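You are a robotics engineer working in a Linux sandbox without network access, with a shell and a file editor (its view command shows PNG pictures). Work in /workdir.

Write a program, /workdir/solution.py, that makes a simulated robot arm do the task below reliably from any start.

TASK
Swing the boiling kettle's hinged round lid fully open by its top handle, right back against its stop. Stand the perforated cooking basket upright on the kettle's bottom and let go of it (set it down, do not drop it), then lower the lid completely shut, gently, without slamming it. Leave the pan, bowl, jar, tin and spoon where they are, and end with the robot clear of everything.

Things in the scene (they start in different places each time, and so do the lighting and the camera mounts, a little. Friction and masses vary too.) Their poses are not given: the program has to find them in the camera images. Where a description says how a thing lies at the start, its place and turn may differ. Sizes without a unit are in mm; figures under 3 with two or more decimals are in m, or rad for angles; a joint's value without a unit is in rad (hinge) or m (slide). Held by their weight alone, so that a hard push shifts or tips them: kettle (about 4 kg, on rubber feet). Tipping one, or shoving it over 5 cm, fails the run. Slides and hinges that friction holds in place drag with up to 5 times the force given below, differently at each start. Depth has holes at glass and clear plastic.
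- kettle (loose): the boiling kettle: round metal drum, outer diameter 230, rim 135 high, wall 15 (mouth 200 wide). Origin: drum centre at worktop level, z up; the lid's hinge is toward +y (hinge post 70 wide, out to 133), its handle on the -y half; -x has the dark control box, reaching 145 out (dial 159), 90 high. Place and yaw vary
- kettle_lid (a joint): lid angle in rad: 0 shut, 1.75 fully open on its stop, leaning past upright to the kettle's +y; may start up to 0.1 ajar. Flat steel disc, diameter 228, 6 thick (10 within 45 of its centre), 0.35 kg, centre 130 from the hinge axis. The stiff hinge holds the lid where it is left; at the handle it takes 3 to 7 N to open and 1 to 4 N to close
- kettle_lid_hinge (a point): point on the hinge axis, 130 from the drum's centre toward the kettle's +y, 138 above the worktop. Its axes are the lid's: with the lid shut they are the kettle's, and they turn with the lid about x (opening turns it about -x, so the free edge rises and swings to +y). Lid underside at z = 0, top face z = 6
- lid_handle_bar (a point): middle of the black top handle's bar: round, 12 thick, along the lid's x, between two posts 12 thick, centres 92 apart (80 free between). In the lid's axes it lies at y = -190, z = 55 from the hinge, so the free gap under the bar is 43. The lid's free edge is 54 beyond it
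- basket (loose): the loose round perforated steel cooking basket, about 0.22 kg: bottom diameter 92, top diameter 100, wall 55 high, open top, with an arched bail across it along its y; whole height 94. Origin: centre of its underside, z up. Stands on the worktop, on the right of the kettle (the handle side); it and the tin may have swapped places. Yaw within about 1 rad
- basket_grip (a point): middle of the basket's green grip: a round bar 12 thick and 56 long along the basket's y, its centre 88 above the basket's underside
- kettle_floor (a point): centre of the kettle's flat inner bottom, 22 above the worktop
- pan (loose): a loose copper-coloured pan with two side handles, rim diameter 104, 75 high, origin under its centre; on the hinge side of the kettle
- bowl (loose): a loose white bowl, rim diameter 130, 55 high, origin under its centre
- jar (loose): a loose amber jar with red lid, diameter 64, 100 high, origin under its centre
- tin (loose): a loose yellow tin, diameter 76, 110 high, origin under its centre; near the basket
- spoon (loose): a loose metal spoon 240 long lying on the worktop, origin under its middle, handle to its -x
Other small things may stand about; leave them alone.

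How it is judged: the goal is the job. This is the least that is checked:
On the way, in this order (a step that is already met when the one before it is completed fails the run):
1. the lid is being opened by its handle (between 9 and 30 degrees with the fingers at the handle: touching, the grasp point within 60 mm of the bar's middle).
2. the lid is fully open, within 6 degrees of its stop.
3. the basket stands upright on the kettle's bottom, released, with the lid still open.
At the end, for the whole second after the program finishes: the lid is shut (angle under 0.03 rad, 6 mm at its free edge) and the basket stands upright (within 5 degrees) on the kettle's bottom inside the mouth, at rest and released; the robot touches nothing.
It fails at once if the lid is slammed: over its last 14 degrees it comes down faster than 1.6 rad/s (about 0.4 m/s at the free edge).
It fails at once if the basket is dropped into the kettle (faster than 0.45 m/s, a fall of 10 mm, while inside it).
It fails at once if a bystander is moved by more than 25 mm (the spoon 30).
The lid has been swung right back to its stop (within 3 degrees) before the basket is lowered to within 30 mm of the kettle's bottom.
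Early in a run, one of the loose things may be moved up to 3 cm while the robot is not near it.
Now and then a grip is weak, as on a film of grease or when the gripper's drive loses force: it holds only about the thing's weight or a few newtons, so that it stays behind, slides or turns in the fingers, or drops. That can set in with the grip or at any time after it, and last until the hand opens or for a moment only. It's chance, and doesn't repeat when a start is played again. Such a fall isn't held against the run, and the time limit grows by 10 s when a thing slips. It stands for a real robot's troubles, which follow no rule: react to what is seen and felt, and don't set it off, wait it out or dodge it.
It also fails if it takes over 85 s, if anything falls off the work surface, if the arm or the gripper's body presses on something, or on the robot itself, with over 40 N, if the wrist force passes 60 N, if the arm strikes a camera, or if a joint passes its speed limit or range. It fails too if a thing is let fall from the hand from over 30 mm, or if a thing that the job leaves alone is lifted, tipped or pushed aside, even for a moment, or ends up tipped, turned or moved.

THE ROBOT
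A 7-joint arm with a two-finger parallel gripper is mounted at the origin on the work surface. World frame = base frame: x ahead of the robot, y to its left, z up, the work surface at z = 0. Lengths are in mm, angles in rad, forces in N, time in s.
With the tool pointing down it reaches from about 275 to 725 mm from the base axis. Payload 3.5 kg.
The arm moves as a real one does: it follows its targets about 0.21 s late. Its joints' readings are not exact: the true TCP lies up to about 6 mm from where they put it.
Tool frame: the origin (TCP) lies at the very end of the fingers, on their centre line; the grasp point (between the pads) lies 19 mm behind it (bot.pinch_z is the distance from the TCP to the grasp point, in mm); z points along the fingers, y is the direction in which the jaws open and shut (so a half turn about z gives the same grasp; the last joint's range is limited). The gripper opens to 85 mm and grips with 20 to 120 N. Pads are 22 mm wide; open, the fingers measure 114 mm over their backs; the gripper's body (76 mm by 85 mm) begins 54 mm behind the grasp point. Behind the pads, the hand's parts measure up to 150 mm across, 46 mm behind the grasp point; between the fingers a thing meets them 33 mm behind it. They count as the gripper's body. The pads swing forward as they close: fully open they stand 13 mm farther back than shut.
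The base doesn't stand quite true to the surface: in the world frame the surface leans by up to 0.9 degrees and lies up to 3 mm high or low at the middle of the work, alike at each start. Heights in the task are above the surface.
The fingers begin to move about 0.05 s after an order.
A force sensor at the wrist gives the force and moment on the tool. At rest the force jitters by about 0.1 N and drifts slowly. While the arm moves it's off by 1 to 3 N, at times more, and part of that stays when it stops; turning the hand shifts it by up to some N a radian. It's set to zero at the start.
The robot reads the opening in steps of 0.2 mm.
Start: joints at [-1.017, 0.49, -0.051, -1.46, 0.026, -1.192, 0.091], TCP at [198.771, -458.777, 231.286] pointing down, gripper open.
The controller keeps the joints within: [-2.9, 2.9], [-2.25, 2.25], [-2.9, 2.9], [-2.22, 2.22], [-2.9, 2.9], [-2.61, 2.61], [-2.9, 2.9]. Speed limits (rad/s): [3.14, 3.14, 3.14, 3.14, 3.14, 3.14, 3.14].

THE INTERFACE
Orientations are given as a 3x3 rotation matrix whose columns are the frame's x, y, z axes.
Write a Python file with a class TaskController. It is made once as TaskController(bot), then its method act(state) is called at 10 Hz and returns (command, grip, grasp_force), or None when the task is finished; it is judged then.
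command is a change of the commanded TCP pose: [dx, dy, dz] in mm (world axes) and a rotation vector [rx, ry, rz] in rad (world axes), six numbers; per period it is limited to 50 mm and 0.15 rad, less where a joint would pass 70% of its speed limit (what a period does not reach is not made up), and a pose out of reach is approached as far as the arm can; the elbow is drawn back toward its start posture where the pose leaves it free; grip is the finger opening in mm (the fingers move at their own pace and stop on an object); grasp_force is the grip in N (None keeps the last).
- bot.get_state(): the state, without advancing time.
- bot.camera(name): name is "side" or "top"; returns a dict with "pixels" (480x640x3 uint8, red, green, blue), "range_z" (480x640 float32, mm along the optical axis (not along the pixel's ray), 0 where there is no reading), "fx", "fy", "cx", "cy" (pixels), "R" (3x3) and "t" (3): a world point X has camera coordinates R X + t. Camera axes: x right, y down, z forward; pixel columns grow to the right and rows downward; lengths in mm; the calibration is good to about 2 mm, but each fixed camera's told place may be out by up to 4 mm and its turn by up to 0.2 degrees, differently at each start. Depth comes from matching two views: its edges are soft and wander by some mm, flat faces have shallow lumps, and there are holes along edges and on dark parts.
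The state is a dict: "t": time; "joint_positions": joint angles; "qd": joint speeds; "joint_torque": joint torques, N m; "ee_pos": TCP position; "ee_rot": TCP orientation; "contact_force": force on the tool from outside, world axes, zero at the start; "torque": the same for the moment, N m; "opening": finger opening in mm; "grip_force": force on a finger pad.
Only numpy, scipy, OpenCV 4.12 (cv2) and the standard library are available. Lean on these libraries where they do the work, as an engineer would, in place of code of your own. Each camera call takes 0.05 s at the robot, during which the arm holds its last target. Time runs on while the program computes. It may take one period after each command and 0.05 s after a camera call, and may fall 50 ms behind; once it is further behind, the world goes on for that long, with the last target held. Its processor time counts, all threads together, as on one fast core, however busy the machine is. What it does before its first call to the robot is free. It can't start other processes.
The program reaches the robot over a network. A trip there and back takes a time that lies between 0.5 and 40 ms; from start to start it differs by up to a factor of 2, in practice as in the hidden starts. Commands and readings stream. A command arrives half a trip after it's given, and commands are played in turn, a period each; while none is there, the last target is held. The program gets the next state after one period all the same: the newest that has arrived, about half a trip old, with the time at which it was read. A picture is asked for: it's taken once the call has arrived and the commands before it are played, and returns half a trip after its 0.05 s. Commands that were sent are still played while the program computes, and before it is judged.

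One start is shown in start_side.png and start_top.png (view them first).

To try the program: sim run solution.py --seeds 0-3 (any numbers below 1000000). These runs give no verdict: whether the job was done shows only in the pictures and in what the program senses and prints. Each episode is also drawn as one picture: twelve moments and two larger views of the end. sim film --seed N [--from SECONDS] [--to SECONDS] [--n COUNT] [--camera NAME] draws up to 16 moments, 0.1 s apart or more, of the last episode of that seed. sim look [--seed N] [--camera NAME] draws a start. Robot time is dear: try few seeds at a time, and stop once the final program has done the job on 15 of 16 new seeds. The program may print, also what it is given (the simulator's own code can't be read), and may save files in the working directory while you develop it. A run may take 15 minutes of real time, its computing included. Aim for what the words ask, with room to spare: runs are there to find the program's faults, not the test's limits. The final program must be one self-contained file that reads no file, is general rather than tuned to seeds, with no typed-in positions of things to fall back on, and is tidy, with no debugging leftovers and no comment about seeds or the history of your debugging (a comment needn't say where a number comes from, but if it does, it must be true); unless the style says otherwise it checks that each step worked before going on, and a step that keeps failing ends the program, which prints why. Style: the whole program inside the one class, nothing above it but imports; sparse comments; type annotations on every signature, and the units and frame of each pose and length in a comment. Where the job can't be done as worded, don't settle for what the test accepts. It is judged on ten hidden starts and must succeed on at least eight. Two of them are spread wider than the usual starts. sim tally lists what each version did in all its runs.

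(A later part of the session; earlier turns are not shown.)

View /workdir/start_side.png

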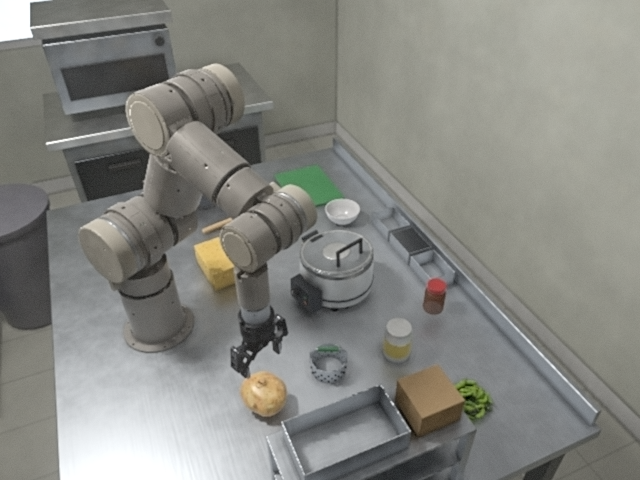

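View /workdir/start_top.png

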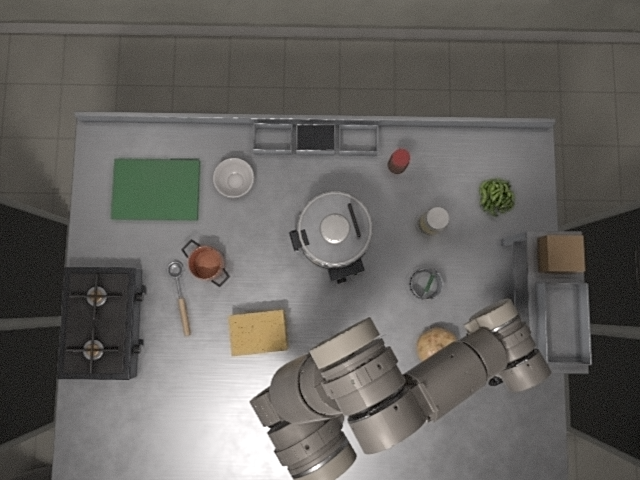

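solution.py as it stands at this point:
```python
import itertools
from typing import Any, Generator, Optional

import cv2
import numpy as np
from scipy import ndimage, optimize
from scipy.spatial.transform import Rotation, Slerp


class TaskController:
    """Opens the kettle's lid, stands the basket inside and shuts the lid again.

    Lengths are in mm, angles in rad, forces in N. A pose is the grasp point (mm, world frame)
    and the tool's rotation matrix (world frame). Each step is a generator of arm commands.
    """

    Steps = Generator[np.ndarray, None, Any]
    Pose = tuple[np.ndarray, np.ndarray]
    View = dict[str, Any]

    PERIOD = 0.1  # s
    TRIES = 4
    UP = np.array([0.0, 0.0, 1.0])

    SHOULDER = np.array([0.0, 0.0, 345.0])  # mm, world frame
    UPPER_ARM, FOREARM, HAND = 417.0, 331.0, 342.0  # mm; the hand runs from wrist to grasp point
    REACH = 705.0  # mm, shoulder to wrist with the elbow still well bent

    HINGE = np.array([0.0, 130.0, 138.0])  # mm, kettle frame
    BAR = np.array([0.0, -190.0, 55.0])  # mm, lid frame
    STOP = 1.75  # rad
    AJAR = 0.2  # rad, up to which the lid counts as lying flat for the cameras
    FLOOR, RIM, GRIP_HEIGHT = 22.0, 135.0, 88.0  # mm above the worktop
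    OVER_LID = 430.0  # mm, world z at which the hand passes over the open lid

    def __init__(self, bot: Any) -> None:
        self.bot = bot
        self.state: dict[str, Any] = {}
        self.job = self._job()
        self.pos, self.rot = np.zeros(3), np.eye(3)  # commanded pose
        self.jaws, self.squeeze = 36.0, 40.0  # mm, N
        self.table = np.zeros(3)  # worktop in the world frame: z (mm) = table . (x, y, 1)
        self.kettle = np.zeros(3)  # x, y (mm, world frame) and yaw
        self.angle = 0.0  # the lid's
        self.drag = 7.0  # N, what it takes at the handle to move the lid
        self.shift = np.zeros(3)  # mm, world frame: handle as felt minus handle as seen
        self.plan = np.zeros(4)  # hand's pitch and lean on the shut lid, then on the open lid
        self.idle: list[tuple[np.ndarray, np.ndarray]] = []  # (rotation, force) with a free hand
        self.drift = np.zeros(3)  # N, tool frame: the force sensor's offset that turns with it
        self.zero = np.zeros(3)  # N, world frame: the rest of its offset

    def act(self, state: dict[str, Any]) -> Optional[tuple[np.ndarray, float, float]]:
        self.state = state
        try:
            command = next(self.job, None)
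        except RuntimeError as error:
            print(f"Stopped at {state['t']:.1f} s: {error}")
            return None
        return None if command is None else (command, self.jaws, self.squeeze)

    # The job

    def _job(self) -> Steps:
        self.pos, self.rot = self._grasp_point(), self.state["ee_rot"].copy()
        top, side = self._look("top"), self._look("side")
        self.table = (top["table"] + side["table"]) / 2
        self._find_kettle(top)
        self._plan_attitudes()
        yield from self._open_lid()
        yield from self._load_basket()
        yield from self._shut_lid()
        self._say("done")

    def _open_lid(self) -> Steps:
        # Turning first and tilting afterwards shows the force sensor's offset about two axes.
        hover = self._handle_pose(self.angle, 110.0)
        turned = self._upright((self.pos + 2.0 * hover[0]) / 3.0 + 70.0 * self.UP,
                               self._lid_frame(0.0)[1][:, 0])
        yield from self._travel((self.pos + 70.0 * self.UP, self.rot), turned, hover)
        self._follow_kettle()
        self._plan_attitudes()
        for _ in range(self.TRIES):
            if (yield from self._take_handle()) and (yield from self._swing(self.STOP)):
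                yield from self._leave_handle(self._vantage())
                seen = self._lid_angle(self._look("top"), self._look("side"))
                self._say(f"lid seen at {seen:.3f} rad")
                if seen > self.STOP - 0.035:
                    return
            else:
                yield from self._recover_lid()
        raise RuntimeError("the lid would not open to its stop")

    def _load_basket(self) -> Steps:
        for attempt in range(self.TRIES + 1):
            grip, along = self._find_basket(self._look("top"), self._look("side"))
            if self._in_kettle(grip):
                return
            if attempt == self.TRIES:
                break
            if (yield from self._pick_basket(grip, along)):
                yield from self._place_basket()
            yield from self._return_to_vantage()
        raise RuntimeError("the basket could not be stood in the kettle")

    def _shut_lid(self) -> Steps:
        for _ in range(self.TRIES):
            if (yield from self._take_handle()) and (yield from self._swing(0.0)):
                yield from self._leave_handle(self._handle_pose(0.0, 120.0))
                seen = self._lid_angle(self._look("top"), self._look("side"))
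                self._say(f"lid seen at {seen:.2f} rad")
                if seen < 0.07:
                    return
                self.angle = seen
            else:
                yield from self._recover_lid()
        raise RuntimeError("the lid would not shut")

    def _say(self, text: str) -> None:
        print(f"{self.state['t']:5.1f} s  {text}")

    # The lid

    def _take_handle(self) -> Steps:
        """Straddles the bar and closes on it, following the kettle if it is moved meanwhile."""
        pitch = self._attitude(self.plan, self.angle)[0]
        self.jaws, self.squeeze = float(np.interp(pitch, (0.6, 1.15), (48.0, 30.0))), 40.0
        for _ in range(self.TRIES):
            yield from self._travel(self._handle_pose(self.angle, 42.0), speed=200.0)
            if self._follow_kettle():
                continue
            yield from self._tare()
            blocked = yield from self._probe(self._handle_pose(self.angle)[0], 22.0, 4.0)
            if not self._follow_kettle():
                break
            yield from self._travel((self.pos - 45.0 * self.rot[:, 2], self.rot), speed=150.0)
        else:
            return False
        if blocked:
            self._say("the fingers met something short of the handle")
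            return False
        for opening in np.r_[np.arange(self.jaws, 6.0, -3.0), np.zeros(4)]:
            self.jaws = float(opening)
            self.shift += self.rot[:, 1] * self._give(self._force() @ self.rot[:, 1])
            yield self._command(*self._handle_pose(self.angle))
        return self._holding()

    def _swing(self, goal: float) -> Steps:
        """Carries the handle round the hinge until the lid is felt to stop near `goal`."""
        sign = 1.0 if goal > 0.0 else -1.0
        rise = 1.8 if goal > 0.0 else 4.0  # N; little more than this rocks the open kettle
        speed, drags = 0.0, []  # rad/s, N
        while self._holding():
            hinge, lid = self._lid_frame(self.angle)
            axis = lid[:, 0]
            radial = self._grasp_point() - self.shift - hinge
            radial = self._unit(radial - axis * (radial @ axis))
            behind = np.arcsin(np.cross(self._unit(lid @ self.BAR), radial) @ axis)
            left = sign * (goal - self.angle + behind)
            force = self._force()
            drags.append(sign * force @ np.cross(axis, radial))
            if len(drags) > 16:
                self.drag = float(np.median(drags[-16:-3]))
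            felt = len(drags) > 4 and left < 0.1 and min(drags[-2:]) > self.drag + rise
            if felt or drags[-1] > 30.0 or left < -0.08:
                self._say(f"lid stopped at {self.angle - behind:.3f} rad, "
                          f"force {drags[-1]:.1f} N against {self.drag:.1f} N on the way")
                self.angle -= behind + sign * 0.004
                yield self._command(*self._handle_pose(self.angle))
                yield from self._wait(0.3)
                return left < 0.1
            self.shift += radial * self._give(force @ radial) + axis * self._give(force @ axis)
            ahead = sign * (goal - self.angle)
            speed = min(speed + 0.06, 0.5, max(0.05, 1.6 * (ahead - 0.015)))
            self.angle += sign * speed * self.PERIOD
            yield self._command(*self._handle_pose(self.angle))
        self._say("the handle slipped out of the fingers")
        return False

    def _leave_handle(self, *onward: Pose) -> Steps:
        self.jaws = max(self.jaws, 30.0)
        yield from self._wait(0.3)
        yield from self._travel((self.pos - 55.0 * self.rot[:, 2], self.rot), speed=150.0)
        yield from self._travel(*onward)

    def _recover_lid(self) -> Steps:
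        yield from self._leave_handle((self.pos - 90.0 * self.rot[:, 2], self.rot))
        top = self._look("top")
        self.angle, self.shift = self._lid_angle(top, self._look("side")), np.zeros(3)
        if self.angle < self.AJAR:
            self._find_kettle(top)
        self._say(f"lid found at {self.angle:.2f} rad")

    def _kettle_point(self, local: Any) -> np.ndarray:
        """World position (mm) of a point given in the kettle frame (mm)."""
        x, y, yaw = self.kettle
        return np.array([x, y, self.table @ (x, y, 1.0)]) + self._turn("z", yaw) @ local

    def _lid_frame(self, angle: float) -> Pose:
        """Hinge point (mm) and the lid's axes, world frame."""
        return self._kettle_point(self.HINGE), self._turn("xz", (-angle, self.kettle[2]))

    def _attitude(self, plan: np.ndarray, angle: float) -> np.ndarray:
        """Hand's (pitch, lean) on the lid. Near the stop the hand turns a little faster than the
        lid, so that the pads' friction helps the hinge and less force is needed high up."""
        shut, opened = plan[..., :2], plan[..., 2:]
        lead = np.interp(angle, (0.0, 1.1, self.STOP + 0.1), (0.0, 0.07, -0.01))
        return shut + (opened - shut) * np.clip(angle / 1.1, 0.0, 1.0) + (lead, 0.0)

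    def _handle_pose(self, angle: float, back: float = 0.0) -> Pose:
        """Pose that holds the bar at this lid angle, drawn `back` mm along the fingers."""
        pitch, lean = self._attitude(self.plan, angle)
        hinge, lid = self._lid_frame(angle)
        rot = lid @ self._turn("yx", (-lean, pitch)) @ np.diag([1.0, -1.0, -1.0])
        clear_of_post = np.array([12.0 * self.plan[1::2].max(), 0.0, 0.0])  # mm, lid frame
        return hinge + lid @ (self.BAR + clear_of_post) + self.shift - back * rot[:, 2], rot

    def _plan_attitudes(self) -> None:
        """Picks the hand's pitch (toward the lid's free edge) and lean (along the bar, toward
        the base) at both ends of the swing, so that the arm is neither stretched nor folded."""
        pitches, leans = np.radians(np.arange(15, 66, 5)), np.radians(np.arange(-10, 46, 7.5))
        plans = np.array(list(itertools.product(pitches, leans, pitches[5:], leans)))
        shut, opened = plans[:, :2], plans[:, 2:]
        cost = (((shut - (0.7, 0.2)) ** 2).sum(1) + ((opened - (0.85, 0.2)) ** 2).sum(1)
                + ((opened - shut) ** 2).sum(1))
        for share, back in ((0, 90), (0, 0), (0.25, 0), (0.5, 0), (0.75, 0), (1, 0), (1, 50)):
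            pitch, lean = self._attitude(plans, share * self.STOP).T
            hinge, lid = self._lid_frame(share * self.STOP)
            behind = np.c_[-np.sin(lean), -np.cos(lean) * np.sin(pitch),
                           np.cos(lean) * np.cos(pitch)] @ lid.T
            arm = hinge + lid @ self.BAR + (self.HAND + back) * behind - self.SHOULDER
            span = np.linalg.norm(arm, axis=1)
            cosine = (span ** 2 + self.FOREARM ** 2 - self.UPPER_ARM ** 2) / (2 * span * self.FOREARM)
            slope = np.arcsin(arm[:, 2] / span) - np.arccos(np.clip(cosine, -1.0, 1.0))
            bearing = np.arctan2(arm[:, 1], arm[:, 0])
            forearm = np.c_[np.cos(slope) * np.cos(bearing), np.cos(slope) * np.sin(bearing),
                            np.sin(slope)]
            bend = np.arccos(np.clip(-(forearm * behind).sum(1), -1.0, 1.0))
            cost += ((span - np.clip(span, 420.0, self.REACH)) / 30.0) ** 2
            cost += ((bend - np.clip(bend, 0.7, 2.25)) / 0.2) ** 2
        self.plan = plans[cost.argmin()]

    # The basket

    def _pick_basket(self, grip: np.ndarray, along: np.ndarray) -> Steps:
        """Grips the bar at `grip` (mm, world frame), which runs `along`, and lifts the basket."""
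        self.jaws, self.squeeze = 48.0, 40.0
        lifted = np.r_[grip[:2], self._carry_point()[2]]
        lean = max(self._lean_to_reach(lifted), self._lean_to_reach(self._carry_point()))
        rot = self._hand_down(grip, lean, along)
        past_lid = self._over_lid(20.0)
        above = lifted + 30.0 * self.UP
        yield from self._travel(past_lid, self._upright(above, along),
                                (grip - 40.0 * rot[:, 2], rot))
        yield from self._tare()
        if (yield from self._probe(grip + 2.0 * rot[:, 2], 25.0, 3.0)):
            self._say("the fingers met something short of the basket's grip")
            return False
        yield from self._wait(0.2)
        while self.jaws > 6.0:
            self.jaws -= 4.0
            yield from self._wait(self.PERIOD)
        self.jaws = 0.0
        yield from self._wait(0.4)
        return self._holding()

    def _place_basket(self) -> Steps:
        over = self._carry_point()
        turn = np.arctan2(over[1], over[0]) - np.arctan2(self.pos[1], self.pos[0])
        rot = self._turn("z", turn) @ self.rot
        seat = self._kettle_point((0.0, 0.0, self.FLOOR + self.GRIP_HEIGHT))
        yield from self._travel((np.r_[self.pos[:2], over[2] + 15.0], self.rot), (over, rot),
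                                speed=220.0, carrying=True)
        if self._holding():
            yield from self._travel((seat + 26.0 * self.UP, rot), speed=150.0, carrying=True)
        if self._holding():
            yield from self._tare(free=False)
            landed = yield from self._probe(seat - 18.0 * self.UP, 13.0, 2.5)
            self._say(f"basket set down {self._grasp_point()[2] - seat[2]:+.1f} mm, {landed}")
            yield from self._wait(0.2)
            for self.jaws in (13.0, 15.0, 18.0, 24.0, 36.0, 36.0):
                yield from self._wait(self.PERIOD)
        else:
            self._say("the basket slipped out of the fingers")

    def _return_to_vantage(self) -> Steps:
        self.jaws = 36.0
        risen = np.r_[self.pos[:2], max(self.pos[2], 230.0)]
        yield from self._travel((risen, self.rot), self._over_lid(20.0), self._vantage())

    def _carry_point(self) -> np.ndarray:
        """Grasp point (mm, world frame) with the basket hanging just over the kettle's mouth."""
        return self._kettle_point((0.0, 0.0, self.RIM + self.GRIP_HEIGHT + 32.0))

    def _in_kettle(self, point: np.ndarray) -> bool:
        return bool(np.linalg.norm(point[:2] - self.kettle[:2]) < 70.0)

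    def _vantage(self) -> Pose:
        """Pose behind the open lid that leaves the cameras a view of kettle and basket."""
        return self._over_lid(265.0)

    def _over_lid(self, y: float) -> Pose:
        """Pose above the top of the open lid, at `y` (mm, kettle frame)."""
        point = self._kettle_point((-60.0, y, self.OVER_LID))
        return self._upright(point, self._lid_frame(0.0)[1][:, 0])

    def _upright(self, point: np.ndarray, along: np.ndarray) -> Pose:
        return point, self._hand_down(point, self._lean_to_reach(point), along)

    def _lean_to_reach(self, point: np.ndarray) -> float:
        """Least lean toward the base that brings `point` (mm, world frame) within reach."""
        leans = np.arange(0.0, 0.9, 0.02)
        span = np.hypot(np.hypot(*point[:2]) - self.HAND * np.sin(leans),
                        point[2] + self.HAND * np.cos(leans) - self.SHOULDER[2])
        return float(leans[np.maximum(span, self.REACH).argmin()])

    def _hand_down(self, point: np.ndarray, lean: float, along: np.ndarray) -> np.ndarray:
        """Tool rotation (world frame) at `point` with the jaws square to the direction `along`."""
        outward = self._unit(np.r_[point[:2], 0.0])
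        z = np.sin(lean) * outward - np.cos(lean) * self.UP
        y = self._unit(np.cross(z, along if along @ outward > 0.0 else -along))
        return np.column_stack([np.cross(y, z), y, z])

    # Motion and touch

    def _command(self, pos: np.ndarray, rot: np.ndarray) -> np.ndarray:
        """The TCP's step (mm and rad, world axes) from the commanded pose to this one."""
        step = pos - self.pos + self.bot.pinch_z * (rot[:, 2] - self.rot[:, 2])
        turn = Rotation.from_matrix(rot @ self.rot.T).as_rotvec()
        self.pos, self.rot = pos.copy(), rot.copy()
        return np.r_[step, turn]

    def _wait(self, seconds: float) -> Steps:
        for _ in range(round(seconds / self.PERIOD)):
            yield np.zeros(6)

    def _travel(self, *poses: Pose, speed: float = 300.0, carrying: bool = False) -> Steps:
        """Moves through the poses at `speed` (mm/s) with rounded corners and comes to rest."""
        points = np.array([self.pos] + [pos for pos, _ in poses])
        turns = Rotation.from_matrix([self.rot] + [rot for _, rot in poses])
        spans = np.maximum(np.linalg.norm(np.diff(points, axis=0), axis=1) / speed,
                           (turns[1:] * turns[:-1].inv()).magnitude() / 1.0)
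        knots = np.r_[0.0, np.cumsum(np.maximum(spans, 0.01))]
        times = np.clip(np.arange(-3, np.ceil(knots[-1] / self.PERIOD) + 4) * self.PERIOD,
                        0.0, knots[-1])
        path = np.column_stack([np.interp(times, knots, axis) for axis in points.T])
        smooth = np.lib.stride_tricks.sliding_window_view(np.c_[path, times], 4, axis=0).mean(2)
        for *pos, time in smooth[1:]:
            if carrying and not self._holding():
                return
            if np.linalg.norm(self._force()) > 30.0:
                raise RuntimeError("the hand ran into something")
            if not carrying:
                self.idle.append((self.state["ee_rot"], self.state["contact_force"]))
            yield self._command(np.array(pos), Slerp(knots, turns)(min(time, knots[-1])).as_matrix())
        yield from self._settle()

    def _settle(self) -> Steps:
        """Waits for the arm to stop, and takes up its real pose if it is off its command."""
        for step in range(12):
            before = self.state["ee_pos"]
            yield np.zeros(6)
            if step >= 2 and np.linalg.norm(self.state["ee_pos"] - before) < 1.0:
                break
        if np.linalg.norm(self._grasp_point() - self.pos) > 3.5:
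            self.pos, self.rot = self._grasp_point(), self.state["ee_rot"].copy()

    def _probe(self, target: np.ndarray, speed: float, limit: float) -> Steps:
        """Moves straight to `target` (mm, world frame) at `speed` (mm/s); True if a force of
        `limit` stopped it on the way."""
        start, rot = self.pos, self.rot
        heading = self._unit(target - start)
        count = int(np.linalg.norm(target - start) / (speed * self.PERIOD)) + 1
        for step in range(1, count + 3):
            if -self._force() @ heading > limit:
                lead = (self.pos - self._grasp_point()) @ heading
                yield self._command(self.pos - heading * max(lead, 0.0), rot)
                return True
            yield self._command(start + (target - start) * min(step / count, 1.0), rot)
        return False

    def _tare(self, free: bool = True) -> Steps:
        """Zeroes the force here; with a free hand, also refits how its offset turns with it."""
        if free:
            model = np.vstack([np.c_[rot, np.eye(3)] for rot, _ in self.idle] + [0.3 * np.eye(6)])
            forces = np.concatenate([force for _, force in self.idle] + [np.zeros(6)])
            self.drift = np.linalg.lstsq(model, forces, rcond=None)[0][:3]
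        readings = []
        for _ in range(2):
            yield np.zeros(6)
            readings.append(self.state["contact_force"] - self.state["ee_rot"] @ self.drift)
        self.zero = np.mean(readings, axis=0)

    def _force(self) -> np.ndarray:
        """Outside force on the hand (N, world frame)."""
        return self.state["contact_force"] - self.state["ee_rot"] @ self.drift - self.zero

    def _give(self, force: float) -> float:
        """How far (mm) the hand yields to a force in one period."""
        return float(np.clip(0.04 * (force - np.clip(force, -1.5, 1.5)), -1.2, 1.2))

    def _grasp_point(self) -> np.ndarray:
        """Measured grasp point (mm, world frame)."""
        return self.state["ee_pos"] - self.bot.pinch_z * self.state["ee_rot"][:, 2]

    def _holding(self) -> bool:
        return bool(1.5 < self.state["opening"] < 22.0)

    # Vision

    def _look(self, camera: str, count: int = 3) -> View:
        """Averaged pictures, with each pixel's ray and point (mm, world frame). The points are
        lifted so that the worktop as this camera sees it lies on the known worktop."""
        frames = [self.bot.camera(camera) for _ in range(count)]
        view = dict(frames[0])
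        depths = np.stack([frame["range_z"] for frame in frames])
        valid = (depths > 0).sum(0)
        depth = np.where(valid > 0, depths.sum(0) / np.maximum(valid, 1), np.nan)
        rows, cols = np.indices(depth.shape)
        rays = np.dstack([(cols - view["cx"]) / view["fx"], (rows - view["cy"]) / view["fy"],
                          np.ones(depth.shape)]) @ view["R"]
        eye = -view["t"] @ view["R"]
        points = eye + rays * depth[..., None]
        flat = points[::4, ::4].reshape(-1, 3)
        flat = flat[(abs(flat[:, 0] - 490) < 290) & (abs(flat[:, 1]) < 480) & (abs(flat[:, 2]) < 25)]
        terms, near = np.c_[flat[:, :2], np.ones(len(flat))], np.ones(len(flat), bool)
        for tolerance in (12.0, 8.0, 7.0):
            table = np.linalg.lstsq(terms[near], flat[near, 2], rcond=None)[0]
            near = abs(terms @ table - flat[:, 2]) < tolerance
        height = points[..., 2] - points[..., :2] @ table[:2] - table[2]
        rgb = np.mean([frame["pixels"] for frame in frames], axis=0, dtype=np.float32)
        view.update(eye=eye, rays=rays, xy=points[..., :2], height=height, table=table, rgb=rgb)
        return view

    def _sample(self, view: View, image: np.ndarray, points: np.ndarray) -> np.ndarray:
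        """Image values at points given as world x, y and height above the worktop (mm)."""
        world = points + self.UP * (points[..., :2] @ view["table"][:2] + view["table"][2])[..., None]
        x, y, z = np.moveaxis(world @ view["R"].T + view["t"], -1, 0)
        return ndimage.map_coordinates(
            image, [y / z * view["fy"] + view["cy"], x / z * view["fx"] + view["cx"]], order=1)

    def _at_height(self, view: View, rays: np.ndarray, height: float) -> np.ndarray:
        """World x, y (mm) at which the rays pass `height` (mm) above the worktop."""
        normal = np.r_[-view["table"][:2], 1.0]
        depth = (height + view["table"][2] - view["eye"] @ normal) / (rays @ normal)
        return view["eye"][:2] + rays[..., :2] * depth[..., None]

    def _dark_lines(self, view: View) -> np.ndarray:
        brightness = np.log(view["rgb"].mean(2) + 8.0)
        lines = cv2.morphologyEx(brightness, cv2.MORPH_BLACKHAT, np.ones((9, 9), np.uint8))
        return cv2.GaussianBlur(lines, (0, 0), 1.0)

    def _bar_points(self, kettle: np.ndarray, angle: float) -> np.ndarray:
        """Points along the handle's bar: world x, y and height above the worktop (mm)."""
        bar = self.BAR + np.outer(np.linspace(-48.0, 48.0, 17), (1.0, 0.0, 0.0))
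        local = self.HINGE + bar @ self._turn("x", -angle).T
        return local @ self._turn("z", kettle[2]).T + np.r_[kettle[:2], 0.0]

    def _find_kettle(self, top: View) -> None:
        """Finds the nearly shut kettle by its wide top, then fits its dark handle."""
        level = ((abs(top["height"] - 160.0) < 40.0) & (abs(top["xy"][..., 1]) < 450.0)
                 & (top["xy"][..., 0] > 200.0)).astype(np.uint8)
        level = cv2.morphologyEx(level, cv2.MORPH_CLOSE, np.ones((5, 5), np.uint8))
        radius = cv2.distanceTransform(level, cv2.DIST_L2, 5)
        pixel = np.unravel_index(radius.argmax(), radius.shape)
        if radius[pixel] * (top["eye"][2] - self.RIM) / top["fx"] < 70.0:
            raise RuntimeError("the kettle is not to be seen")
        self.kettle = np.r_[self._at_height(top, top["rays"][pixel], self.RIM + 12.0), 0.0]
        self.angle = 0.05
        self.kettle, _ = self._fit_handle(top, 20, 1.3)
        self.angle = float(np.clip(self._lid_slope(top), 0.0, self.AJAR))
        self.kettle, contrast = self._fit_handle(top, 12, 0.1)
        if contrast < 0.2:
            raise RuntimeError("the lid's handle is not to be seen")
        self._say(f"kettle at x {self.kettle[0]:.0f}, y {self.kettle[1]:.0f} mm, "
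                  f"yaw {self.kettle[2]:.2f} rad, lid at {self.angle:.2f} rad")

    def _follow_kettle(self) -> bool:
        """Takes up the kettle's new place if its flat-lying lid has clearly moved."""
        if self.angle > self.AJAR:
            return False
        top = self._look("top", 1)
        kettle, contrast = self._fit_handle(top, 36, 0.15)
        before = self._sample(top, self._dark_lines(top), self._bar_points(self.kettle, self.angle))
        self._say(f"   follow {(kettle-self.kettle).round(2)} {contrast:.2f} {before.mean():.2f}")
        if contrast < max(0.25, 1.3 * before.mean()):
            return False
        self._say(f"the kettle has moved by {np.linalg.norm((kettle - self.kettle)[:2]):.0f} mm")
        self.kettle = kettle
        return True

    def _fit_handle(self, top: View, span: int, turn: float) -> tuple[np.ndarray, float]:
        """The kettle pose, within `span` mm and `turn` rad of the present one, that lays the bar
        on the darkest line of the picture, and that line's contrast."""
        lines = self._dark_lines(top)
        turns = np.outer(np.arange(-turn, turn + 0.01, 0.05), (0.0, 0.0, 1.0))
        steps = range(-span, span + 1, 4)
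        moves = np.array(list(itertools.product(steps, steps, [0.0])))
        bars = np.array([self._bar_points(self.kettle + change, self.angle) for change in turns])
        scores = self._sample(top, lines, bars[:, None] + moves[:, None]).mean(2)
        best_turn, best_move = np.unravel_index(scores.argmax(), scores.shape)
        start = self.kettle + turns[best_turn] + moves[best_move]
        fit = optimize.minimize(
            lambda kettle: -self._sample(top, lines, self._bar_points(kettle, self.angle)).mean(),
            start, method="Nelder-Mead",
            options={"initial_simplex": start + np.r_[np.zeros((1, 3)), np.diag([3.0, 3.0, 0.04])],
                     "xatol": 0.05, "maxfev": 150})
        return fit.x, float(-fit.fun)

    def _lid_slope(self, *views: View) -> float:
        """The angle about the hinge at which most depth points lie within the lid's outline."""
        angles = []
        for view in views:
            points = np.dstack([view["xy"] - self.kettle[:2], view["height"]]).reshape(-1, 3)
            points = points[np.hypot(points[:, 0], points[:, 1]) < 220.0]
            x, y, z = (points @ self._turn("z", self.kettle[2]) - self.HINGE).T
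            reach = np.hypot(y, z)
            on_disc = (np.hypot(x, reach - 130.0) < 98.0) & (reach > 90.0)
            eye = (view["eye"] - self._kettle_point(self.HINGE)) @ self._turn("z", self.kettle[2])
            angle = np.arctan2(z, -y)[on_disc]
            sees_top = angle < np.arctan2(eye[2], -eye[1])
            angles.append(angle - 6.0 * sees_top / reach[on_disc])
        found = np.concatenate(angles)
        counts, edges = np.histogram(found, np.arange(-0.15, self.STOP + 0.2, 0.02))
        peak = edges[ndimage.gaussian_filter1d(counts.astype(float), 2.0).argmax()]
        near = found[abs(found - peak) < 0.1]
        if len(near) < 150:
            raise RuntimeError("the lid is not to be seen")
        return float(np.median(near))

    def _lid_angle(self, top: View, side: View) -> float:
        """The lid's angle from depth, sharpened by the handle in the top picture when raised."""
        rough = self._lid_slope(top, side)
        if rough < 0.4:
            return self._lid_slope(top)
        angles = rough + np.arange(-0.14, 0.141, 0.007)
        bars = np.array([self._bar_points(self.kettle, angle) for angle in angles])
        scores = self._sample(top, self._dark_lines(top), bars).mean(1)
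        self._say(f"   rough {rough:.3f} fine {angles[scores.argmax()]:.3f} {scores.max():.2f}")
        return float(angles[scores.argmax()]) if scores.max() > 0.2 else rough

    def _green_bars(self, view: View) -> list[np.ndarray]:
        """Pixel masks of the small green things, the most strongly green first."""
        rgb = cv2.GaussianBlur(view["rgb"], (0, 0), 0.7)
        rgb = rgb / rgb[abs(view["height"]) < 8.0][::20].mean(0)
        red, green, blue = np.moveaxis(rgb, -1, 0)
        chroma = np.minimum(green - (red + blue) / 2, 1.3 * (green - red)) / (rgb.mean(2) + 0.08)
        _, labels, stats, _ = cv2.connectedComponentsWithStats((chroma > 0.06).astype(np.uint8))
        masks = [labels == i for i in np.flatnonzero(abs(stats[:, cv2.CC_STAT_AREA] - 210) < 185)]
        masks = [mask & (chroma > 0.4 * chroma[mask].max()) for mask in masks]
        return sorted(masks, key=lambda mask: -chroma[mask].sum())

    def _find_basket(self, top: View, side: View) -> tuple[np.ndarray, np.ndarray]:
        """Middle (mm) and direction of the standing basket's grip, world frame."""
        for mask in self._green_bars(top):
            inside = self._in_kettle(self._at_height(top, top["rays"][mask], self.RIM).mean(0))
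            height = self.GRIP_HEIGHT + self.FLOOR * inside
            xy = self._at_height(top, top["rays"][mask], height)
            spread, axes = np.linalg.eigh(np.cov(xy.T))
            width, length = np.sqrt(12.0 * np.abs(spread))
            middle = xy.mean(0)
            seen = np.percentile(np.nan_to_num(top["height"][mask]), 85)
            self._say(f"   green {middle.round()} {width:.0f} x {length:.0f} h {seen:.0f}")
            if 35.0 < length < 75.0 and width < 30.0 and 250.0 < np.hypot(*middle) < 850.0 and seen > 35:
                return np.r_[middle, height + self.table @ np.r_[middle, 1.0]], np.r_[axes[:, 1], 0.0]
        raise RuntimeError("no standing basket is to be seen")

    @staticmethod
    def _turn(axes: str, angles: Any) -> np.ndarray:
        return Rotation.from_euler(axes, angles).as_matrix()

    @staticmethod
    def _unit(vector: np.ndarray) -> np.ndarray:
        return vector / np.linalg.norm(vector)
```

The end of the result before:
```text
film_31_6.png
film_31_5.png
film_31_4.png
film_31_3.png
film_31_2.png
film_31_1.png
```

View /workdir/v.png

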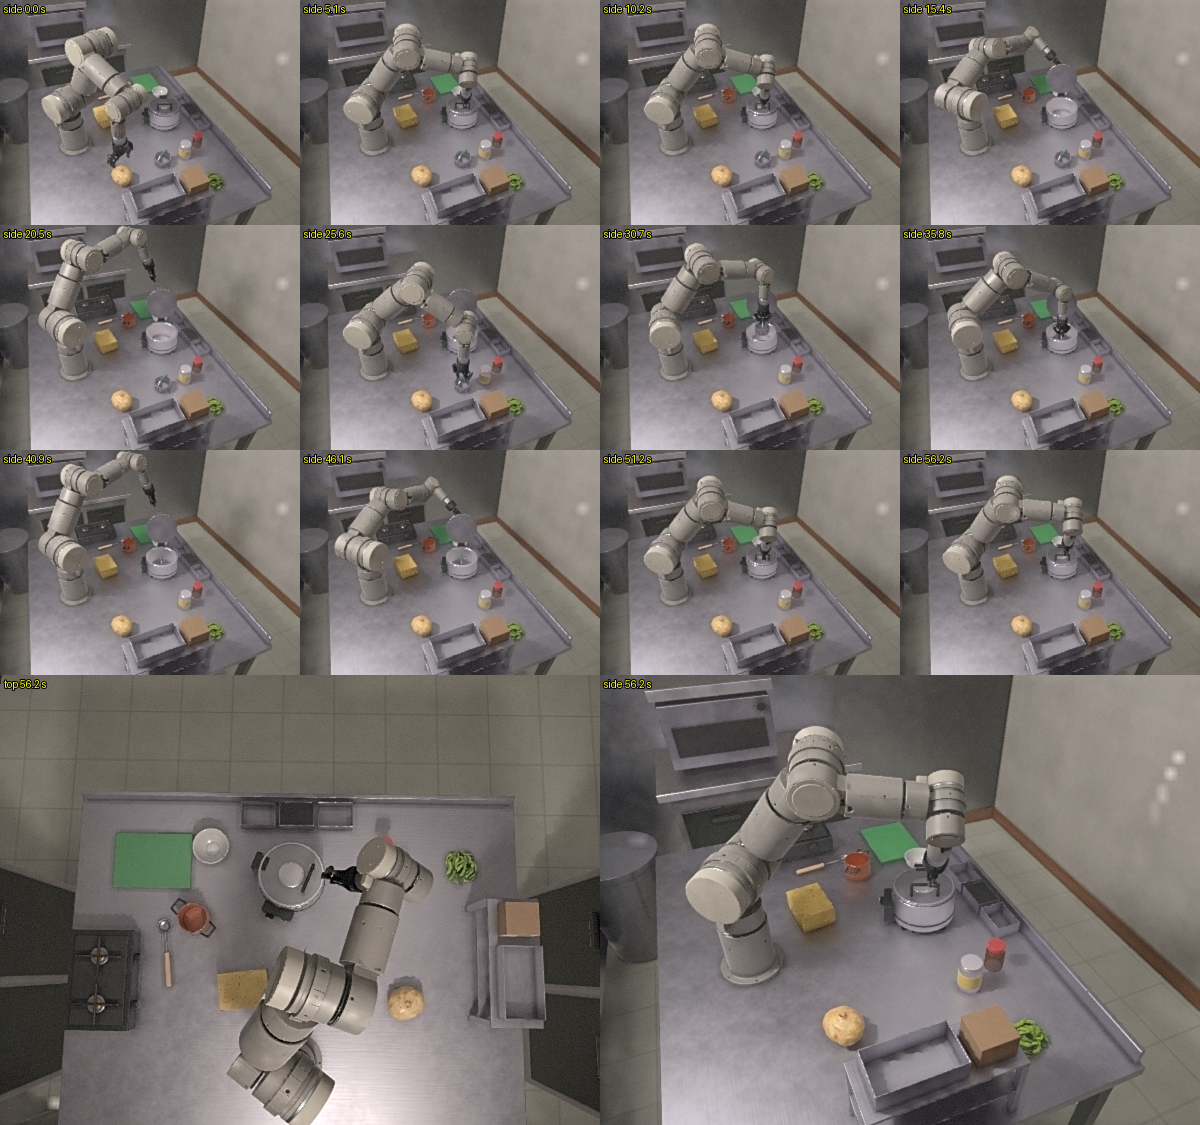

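```bash
cd /workdir; python3 - <<'E'
exec(open('/workdir/ed.py').read())
between("    def _job","    def _say",'''    def _job(self) -> Steps:
        self.pos, self.rot = self._grasp_point(), self.state["ee_rot"].copy()
        top, side = self._look("top"), self._look("side")
        self.table = (top["table"] + side["table"]) / 2
        self._find_kettle(top)
        yield from self._open_lid()
        yield from self._load_basket()
        yield from self._shut_lid()
        self._say("done")

    def _open_lid(self) -> Steps:
        # Turning first and tilting afterwards shows the force sensor's offset about two axes.
        hover = self._handle_pose(self.angle, 110.0)
        turned = self._upright((self.pos + 2.0 * hover[0]) / 3.0 + 70.0 * self.UP,
                               self._lid_frame(0.0)[1][:, 0])
        yield from self._travel((self.pos + 70.0 * self.UP, self.rot), turned, hover)
        self._follow_kettle()
        for _ in range(self.TRIES):
            if (yield from self._take_handle()) and (yield from self._swing(self.STOP)):
                yield from self._leave_handle(self._vantage())
                if self._check_lid() > self.STOP - 0.04:
                    return
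            else:
                yield from self._recover_lid()
        raise RuntimeError("the lid would not open to its stop")

    def _load_basket(self) -> Steps:
        set_down = False
        for attempt in range(self.TRIES + 1):
            found = self._find_basket(self._look("top"))
            if found is None and set_down:
                self._say("the basket is out of sight, but was felt to land on the bottom")
                return
            if found is None:
                raise RuntimeError("the basket's grip is not to be seen")
            if self._in_kettle(found[0]):
                self._say("the basket stands in the kettle")
                return
            if attempt < self.TRIES:
                set_down = (yield from self._pick_basket(*found)) and (yield from self._set_basket())
                yield from self._return_to_vantage()
        raise RuntimeError("the basket could not be stood in the kettle")

    def _shut_lid(self) -> Steps:
        for _ in range(self.TRIES):
            if (yield from self._take_handle()) and (yield from self._swing(0.0)):
                yield from self._leave_handle(self._handle_pose(0.0, 120.0))
                if self._check_lid() < 0.06:
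                    return
            else:
                yield from self._recover_lid()
        raise RuntimeError("the lid would not shut")

''')
rep("(48.0, 30.0))), 40.0","(48.0, 30.0))), self.LID_SQUEEZE")
rep("    TRIES = 4\n","    TRIES = 4\n    LID_SQUEEZE, BASKET_SQUEEZE = 70.0, 35.0  # N\n")
rep("self.jaws, self.squeeze = 36.0, 40.0","self.jaws, self.squeeze = 36.0, self.LID_SQUEEZE")
between("        for opening in np.r_[np.arange(self.jaws","    def _leave_handle",'''        return (yield from self._pinch(hinged=True))

    def _swing(self, goal: float) -> Steps:
        """Carries the handle round the hinge until the lid is felt to stop near `goal`."""
        sign = 1.0 if goal > 0.0 else -1.0
        speed, drags, weak = 0.0, [], 0  # rad/s, N, periods
        while self._holding():
            hinge, lid = self._lid_frame(self.angle)
            axis = lid[:, 0]
            radial = self._grasp_point() - self.shift - hinge
            radial = self._unit(radial - axis * (radial @ axis))
            reached = self.angle - np.arcsin(np.cross(self._unit(lid @ self.BAR), radial) @ axis)
            left = sign * (goal - reached)
            force = self._force()
            drags.append(sign * force @ np.cross(axis, radial))
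            if len(drags) > 16:
                self.drag = float(np.median(drags[-16:-3]))
            # At the open stop a few more newtons already rock the kettle.
            rise = min(drags[-2:]) - 1.8 if goal > 0.0 else drags[-1] - 4.5
            felt = len(drags) > 4 and left < 0.1 and rise > self.drag
            if felt or drags[-1] > 30.0 or left < -0.09:
                self._say(f"lid stopped at {reached:.2f} rad with {drags[-1]:.1f} N, "
                          f"after {self.drag:.1f} N on the way")
                self.angle = reached - 0.004 * sign if felt else min(reached, self.STOP + 0.04)
                yield self._command(*self._handle_pose(self.angle))
                yield from self._wait(0.3)
                return felt or (goal > 0.0 and left < 0.0)
            weak = 0 if self._firm() else weak + 1
            if weak > 2:
                self._say("the grip on the handle has gone weak")
                speed, drags, weak = 0.0, [], 0
                yield from self._wait(0.2)
                if not (yield from self._pinch(hinged=True)):
                    break
                continue
            self.shift += radial * self._give(force @ radial) + axis * self._give(force @ axis)
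            speed = min(speed + 0.06, 0.5, max(0.05, 1.6 * (sign * (goal - self.angle) - 0.015)))
            self.angle += sign * speed * self.PERIOD
            yield self._command(*self._handle_pose(self.angle))
        self._say("the handle slipped out of the fingers")
        return False

''')
rep("    def _recover_lid",'''    def _check_lid(self) -> float:
        """The lid's angle as seen; it replaces the felt one if the two disagree."""
        seen = self._lid_angle(self._look("top"), self._look("side"))
        self._say(f"lid seen at {seen:.2f} rad")
        if abs(seen - self.angle) > 0.12:
            self.angle, self.shift = seen, np.zeros(3)
        return seen

    def _recover_lid''')
rep("np.array([12.0 * self.plan[1::2].max(), 0.0, 0.0])","np.array([10.0 * self.plan[1::2].max(), 0.0, 0.0])")
rep("np.arange(-10, 46, 7.5)","np.arange(-10, 51, 7.5)")
rep("itertools.product(pitches, leans, pitches[5:], leans)","itertools.product(pitches[:8], leans, pitches[5:], leans)")
rep("+ ((opened - shut) ** 2).sum(1))","+ ((opened - shut) ** 2).sum(1) + 1.2 * (plans[:, 1::2].max(1) > 0.8))")
between("        self.jaws, self.squeeze = 48.0, 40.0","    def _return_to_vantage",'''        room = np.linalg.norm(grip[:2] - self.kettle[:2])
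        self.jaws = float(np.interp(room, (165.0, 190.0), (28.0, 48.0)))
        self.squeeze = self.BASKET_SQUEEZE
        lifted = np.r_[grip[:2], self._carry_point()[2]]
        lean = max(self._lean_to_reach(lifted), self._lean_to_reach(self._carry_point()))
        rot = self._hand_down(grip, lean, along)
        yield from self._travel(self._over_lid(20.0), self._upright(lifted + 30.0 * self.UP, along),
                                (grip - 40.0 * rot[:, 2], rot))
        yield from self._tare()
        if (yield from self._probe(grip + 2.0 * rot[:, 2], 22.0, 3.0)):
            self._say("the fingers met something short of the basket's grip")
            return False
        return (yield from self._pinch(hinged=False))

    def _set_basket(self) -> Steps:
        """Carries the basket into the kettle and lets go of it; True if it was felt to land."""
        over = self._carry_point()
        turn = np.arctan2(over[1], over[0]) - np.arctan2(self.pos[1], self.pos[0])
        rot = self._turn("z", turn) @ self.rot
        seat = self._kettle_point((0.0, 0.0, self.FLOOR + self.GRIP_HEIGHT))
        yield from self._travel((np.r_[self.pos[:2], over[2] + 15.0], self.rot), (over, rot),
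                                speed=220.0, carrying=True)
        yield from self._travel((seat + 25.0 * self.UP, rot), speed=150.0, carrying=True)
        if not self._holding():
            self._say("the basket slipped out of the fingers")
            return False
        yield from self._tare(free=False)
        landed = ((yield from self._probe(seat + 3.0 * self.UP, 14.0, 3.5, stop=False))
                  or (yield from self._probe(seat - 16.0 * self.UP, 7.0, 3.5)))
        self._say(f"basket set down {self._grasp_point()[2] - seat[2]:+.1f} mm, {landed}")
        yield from self._wait(0.2)
        for self.jaws in (13.0, 15.0, 18.0, 24.0, 36.0, 36.0):
            yield from self._wait(self.PERIOD)
        return landed

''')
rep("which runs `along`, and lifts the basket.","which runs in the direction `along`.")
rep('''    def _probe(self, target: np.ndarray, speed: float, limit: float) -> Steps:''','''    def _probe(self, target: np.ndarray, speed: float, limit: float, stop: bool = True) -> Steps:''')
rep("`limit` stopped it on the way.","`limit` stopped it on the way. With `stop` it lets the lagging arm catch up at the end.")
rep("range(1, count + 3)","range(1, count + 1 + 2 * stop)")
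rep("    def _tare",'''    def _pinch(self, hinged: bool) -> Steps:
        """Closes slowly on a bar, again if the grip feels weak; gives way to a `hinged` one."""
        for _ in range(3):
            if self.jaws < 24.0:
                self.jaws = 24.0
                yield from self._wait(0.3)
            for opening in np.r_[np.arange(self.jaws, 6.0, -3.0), np.zeros(4)]:
                self.jaws = float(opening)
                give = self.rot[:, 1] * self._give(self._force() @ self.rot[:, 1]) * hinged
                self.shift += give
                yield self._command(self.pos + give, self.rot)
            if not self._holding():
                self._say("the fingers closed on nothing")
                return False
            if self._firm():
                return True
            self._say("the grip feels weak")
        return False

    def _tare''')
rep("    # Vision\n",'''    def _firm(self) -> bool:
        return bool(self.state["grip_force"] > 0.4 * self.squeeze)

    # Vision
''')
rep('''            raise RuntimeError("the lid's handle is not to be seen")
''','''            raise RuntimeError("the lid's handle is not to be seen")
        self._plan_attitudes()
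''')
rep('''        self.kettle = kettle
''','''        self.kettle = kettle
        self._plan_attitudes()
''')
between("    def _find_basket","    @staticmethod",'''    def _find_basket(self, top: View) -> Optional[tuple[np.ndarray, np.ndarray]]:
        """Middle (mm) and direction of the standing basket's grip, world frame."""
        around = np.linspace(0.0, 2.0 * np.pi, 48, endpoint=False)
        ring = np.outer((40.0, 44.0, 48.0, 52.0), np.exp(1j * around))
        fallen = False
        for mask in self._green_bars(top):
            inside = self._in_kettle(self._at_height(top, top["rays"][mask], self.RIM).mean(0))
            base = self.FLOOR if inside else 0.0
            xy = self._at_height(top, top["rays"][mask], base + self.GRIP_HEIGHT)
            spread, axes = np.linalg.eigh(np.cov(xy.T))
            width, length = np.sqrt(12.0 * np.abs(spread))
            middle = xy.mean(0)
            if not (length < 75.0 and width < 32.0 and 250.0 < np.hypot(*middle) < 850.0):
                continue
            rim = np.dstack([middle[0] + ring.real, middle[1] + ring.imag,
                             np.full(ring.shape, base + 50.0)])
            wall = self._sample(top, np.nan_to_num(top["height"]), rim).max(0) - base
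            self._say(f"   green {middle.round()} {width:.0f} x {length:.0f} {np.percentile(wall,[10,30,50,70,90]).round()}")
            if length > 38.0 and np.mean((wall > 10.0) & (wall < 75.0)) > 0.6:
                z = base + self.GRIP_HEIGHT + self.table @ np.r_[middle, 1.0]
                return np.r_[middle, z], np.r_[axes[:, 1], 0.0]
            fallen = fallen or bool(np.linalg.norm(middle - self.kettle[:2]) < 300.0 and wall.max() > 60.0)
        if fallen:
            raise RuntimeError("the basket has fallen over")
        return None

''')
save()
E
cat > fault.txt <<'E'

_B2 = TaskController
class TaskController(_B2):
    done=set()
    def act(s, st):
        r=super().act(st)
        if r is None: return r
        ph=s._log[-1]['ph']; k=int(abs(s._log[0]['kettle'][0])); plan=FAULTS(k)
        dist=np.linalg.norm(s._grasp_point()[:2]-s.kettle[:2])
        for name,cond in (('open', '_swing' in ph and s.angle>plan[0] and 'loaded' not in s.done), ('drop','_set_basket' in ph and s._grasp_point()[2]>200 and dist<plan[1]), ('shut','_swing' in ph and 'loaded' in s.done and s.angle<plan[2])):
            if cond and name not in s.done: s.done.add(name); s.until=st['t']+0.45; print('INJECT',name,round(st['t'],1))
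        if '_set_basket' in ph: s.done.add('loaded')
        if st['t']<getattr(s,'until',0): return r[0],45.0,r[2]
        return r
def FAULTS(k):
    return {578:(0.7,230,-1),579:(0.7,230,-1),515:(9,85,0.9),514:(9,85,0.9),440:(1.5,140,-1),439:(1.5,140,-1)}.get(k,(9,50,0.15))
E
rm logs/*; cat solution.py wrap.txt fault.txt > devf.py; sim run devf.py --seeds 0-3 | grep -v -e follow
```

```text
seed 0: ran (57.99 s, 0.06 s of it while the program computed)
  peaks (forces smoothed over 0.04 s; joint_speed as a share of its limit): {'wrist_N': 22.23, 'joint_speed': 0.42}
  printed:
      0.0 s  kettle at x 531, y -71 mm, yaw -0.43 rad, lid at 0.08 rad
      4.4 s  the kettle has moved by 16 mm
     15.9 s  lid stopped at 1.80 rad with 8.9 N, after 5.7 N on the way
     19.6 s     rough 1.711 fine 1.753 0.80
     19.6 s  lid seen at 1.75 rad
     19.6 s     green [ 451. -263.] 17 x 54 [15. 19. 23. 24. 35.]
    INJECT drop 30.2
     30.9 s  the basket slipped out of the fingers
     33.4 s     green [580. -88.] 18 x 55 [15. 19. 25. 37. 72.]
     33.4 s  the basket stands in the kettle
    INJECT shut 43.1
     43.3 s  the handle slipped out of the fingers
     45.6 s  lid found at 0.20 rad
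     53.5 s  lid stopped at -0.01 rad with 13.2 N, after 4.9 N on the way
     56.3 s  lid seen at 0.01 rad
     56.3 s  done
    log /workdir/logs/k531_-71.pkl [0.79 0.22 0.96 0.61]
seed 1: ran (84.58 s, 0.07 s of it while the program computed)
  peaks (forces smoothed over 0.04 s; joint_speed as a share of its limit): {'wrist_N': 23.61, 'joint_speed': 0.26}
  printed:
      0.0 s  kettle at x 579, y 57 mm, yaw 0.41 rad, lid at 0.02 rad
      5.1 s  the kettle has moved by 20 mm
    INJECT open 11.9
     12.1 s  the handle slipped out of the fingers
     14.6 s     rough 0.756 fine 0.896 0.37
     14.6 s  lid found at 0.90 rad
     20.1 s  the fingers closed on nothing
     22.4 s     rough 0.735 fine 0.735 0.64
     22.4 s  lid found at 0.73 rad
     32.2 s  lid stopped at 1.75 rad with 6.3 N, after 3.4 N on the way
     35.9 s     rough 1.671 fine 1.741 0.51
     35.9 s  lid seen at 1.74 rad
     35.9 s     green [ 582. -368.] 18 x 55 [15. 21. 28. 32. 43.]
    INJECT drop 46.7
     46.9 s  the basket slipped out of the fingers
     49.6 s     green [ 569. -167.] 17 x 56 [18. 22. 24. 31. 34.]
     64.4 s  basket set down -3.6 mm, True
     67.9 s     green [576.  48.] 19 x 56 [12. 19. 23. 26. 41.]
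     67.9 s  the basket stands in the kettle
     80.0 s  lid stopped at -0.02 rad with 15.4 N, after 5.5 N on the way
     82.7 s  lid seen at -0.00 rad
     82.7 s  done
    log /workdir/logs/k579_57.pkl [0.7  0.22 0.79 0.22]
seed 2: ran (33.03 s)
  peaks (forces smoothed over 0.04 s; joint_speed as a share of its limit): {'wrist_N': 14.1, 'joint_speed': 0.39}
  printed:
      0.0 s  kettle at x 515, y 6 mm, yaw -0.37 rad, lid at 0.06 rad
     14.3 s  lid stopped at 1.75 rad with 7.1 N, after 4.4 N on the way
     17.9 s     rough 1.805 fine 1.742 1.00
     17.9 s  lid seen at 1.74 rad
     17.9 s     green [ 606. -298.] 21 x 53 [17. 23. 31. 33. 43.]
    INJECT drop 28.5
     28.7 s  the basket slipped out of the fingers
     31.5 s     green [551.  86.] 18 x 42 [ 56. 100. 114. 125. 129.]
    Stopped at 31.5 s: the basket has fallen over
    log /workdir/logs/k515_6.pkl [0.79 0.09 0.96 0.61]
seed 3: ran (56.88 s)
  peaks (forces smoothed over 0.04 s; joint_speed as a share of its limit): {'wrist_N': 23.56, 'joint_speed': 0.39}
  printed:
      0.0 s  kettle at x 440, y -17 mm, yaw 0.07 rad, lid at 0.01 rad
      4.8 s  the kettle has moved by 20 mm
    INJECT open 13.1
     13.3 s  the handle slipped out of the fingers
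     15.6 s     rough 1.459 fine 1.459 0.94
     15.6 s  lid found at 1.46 rad
     24.2 s  lid stopped at 1.76 rad with 7.2 N, after 4.2 N on the way
     27.8 s     rough 1.758 fine 1.744 0.59
     27.8 s  lid seen at 1.74 rad
     27.8 s     green [ 388. -310.] 21 x 55 [17. 22. 27. 30. 39.]
    INJECT drop 38.2
     38.4 s  the basket slipped out of the fingers
     40.8 s     green [425. -53.] 21 x 55 [15. 19. 24. 28. 40.]
     40.8 s  the basket stands in the kettle
     52.3 s  lid stopped at 0.01 rad with 10.0 N, after 3.7 N on the way
     55.1 s  lid seen at 0.00 rad
     55.1 s  done
    log /workdir/logs/k440_-17.pkl [0.79 0.22 0.79 0.22]
seed 0 drawn, picture: /workdir/pics/film_35_0.png
seed 1 drawn, picture: /workdir/pics/film_35_1.png
seed 2 drawn, picture: /workdir/pics/film_35_2.png
seed 3 drawn, picture: /workdir/pics/film_35_3.png
4 run
```

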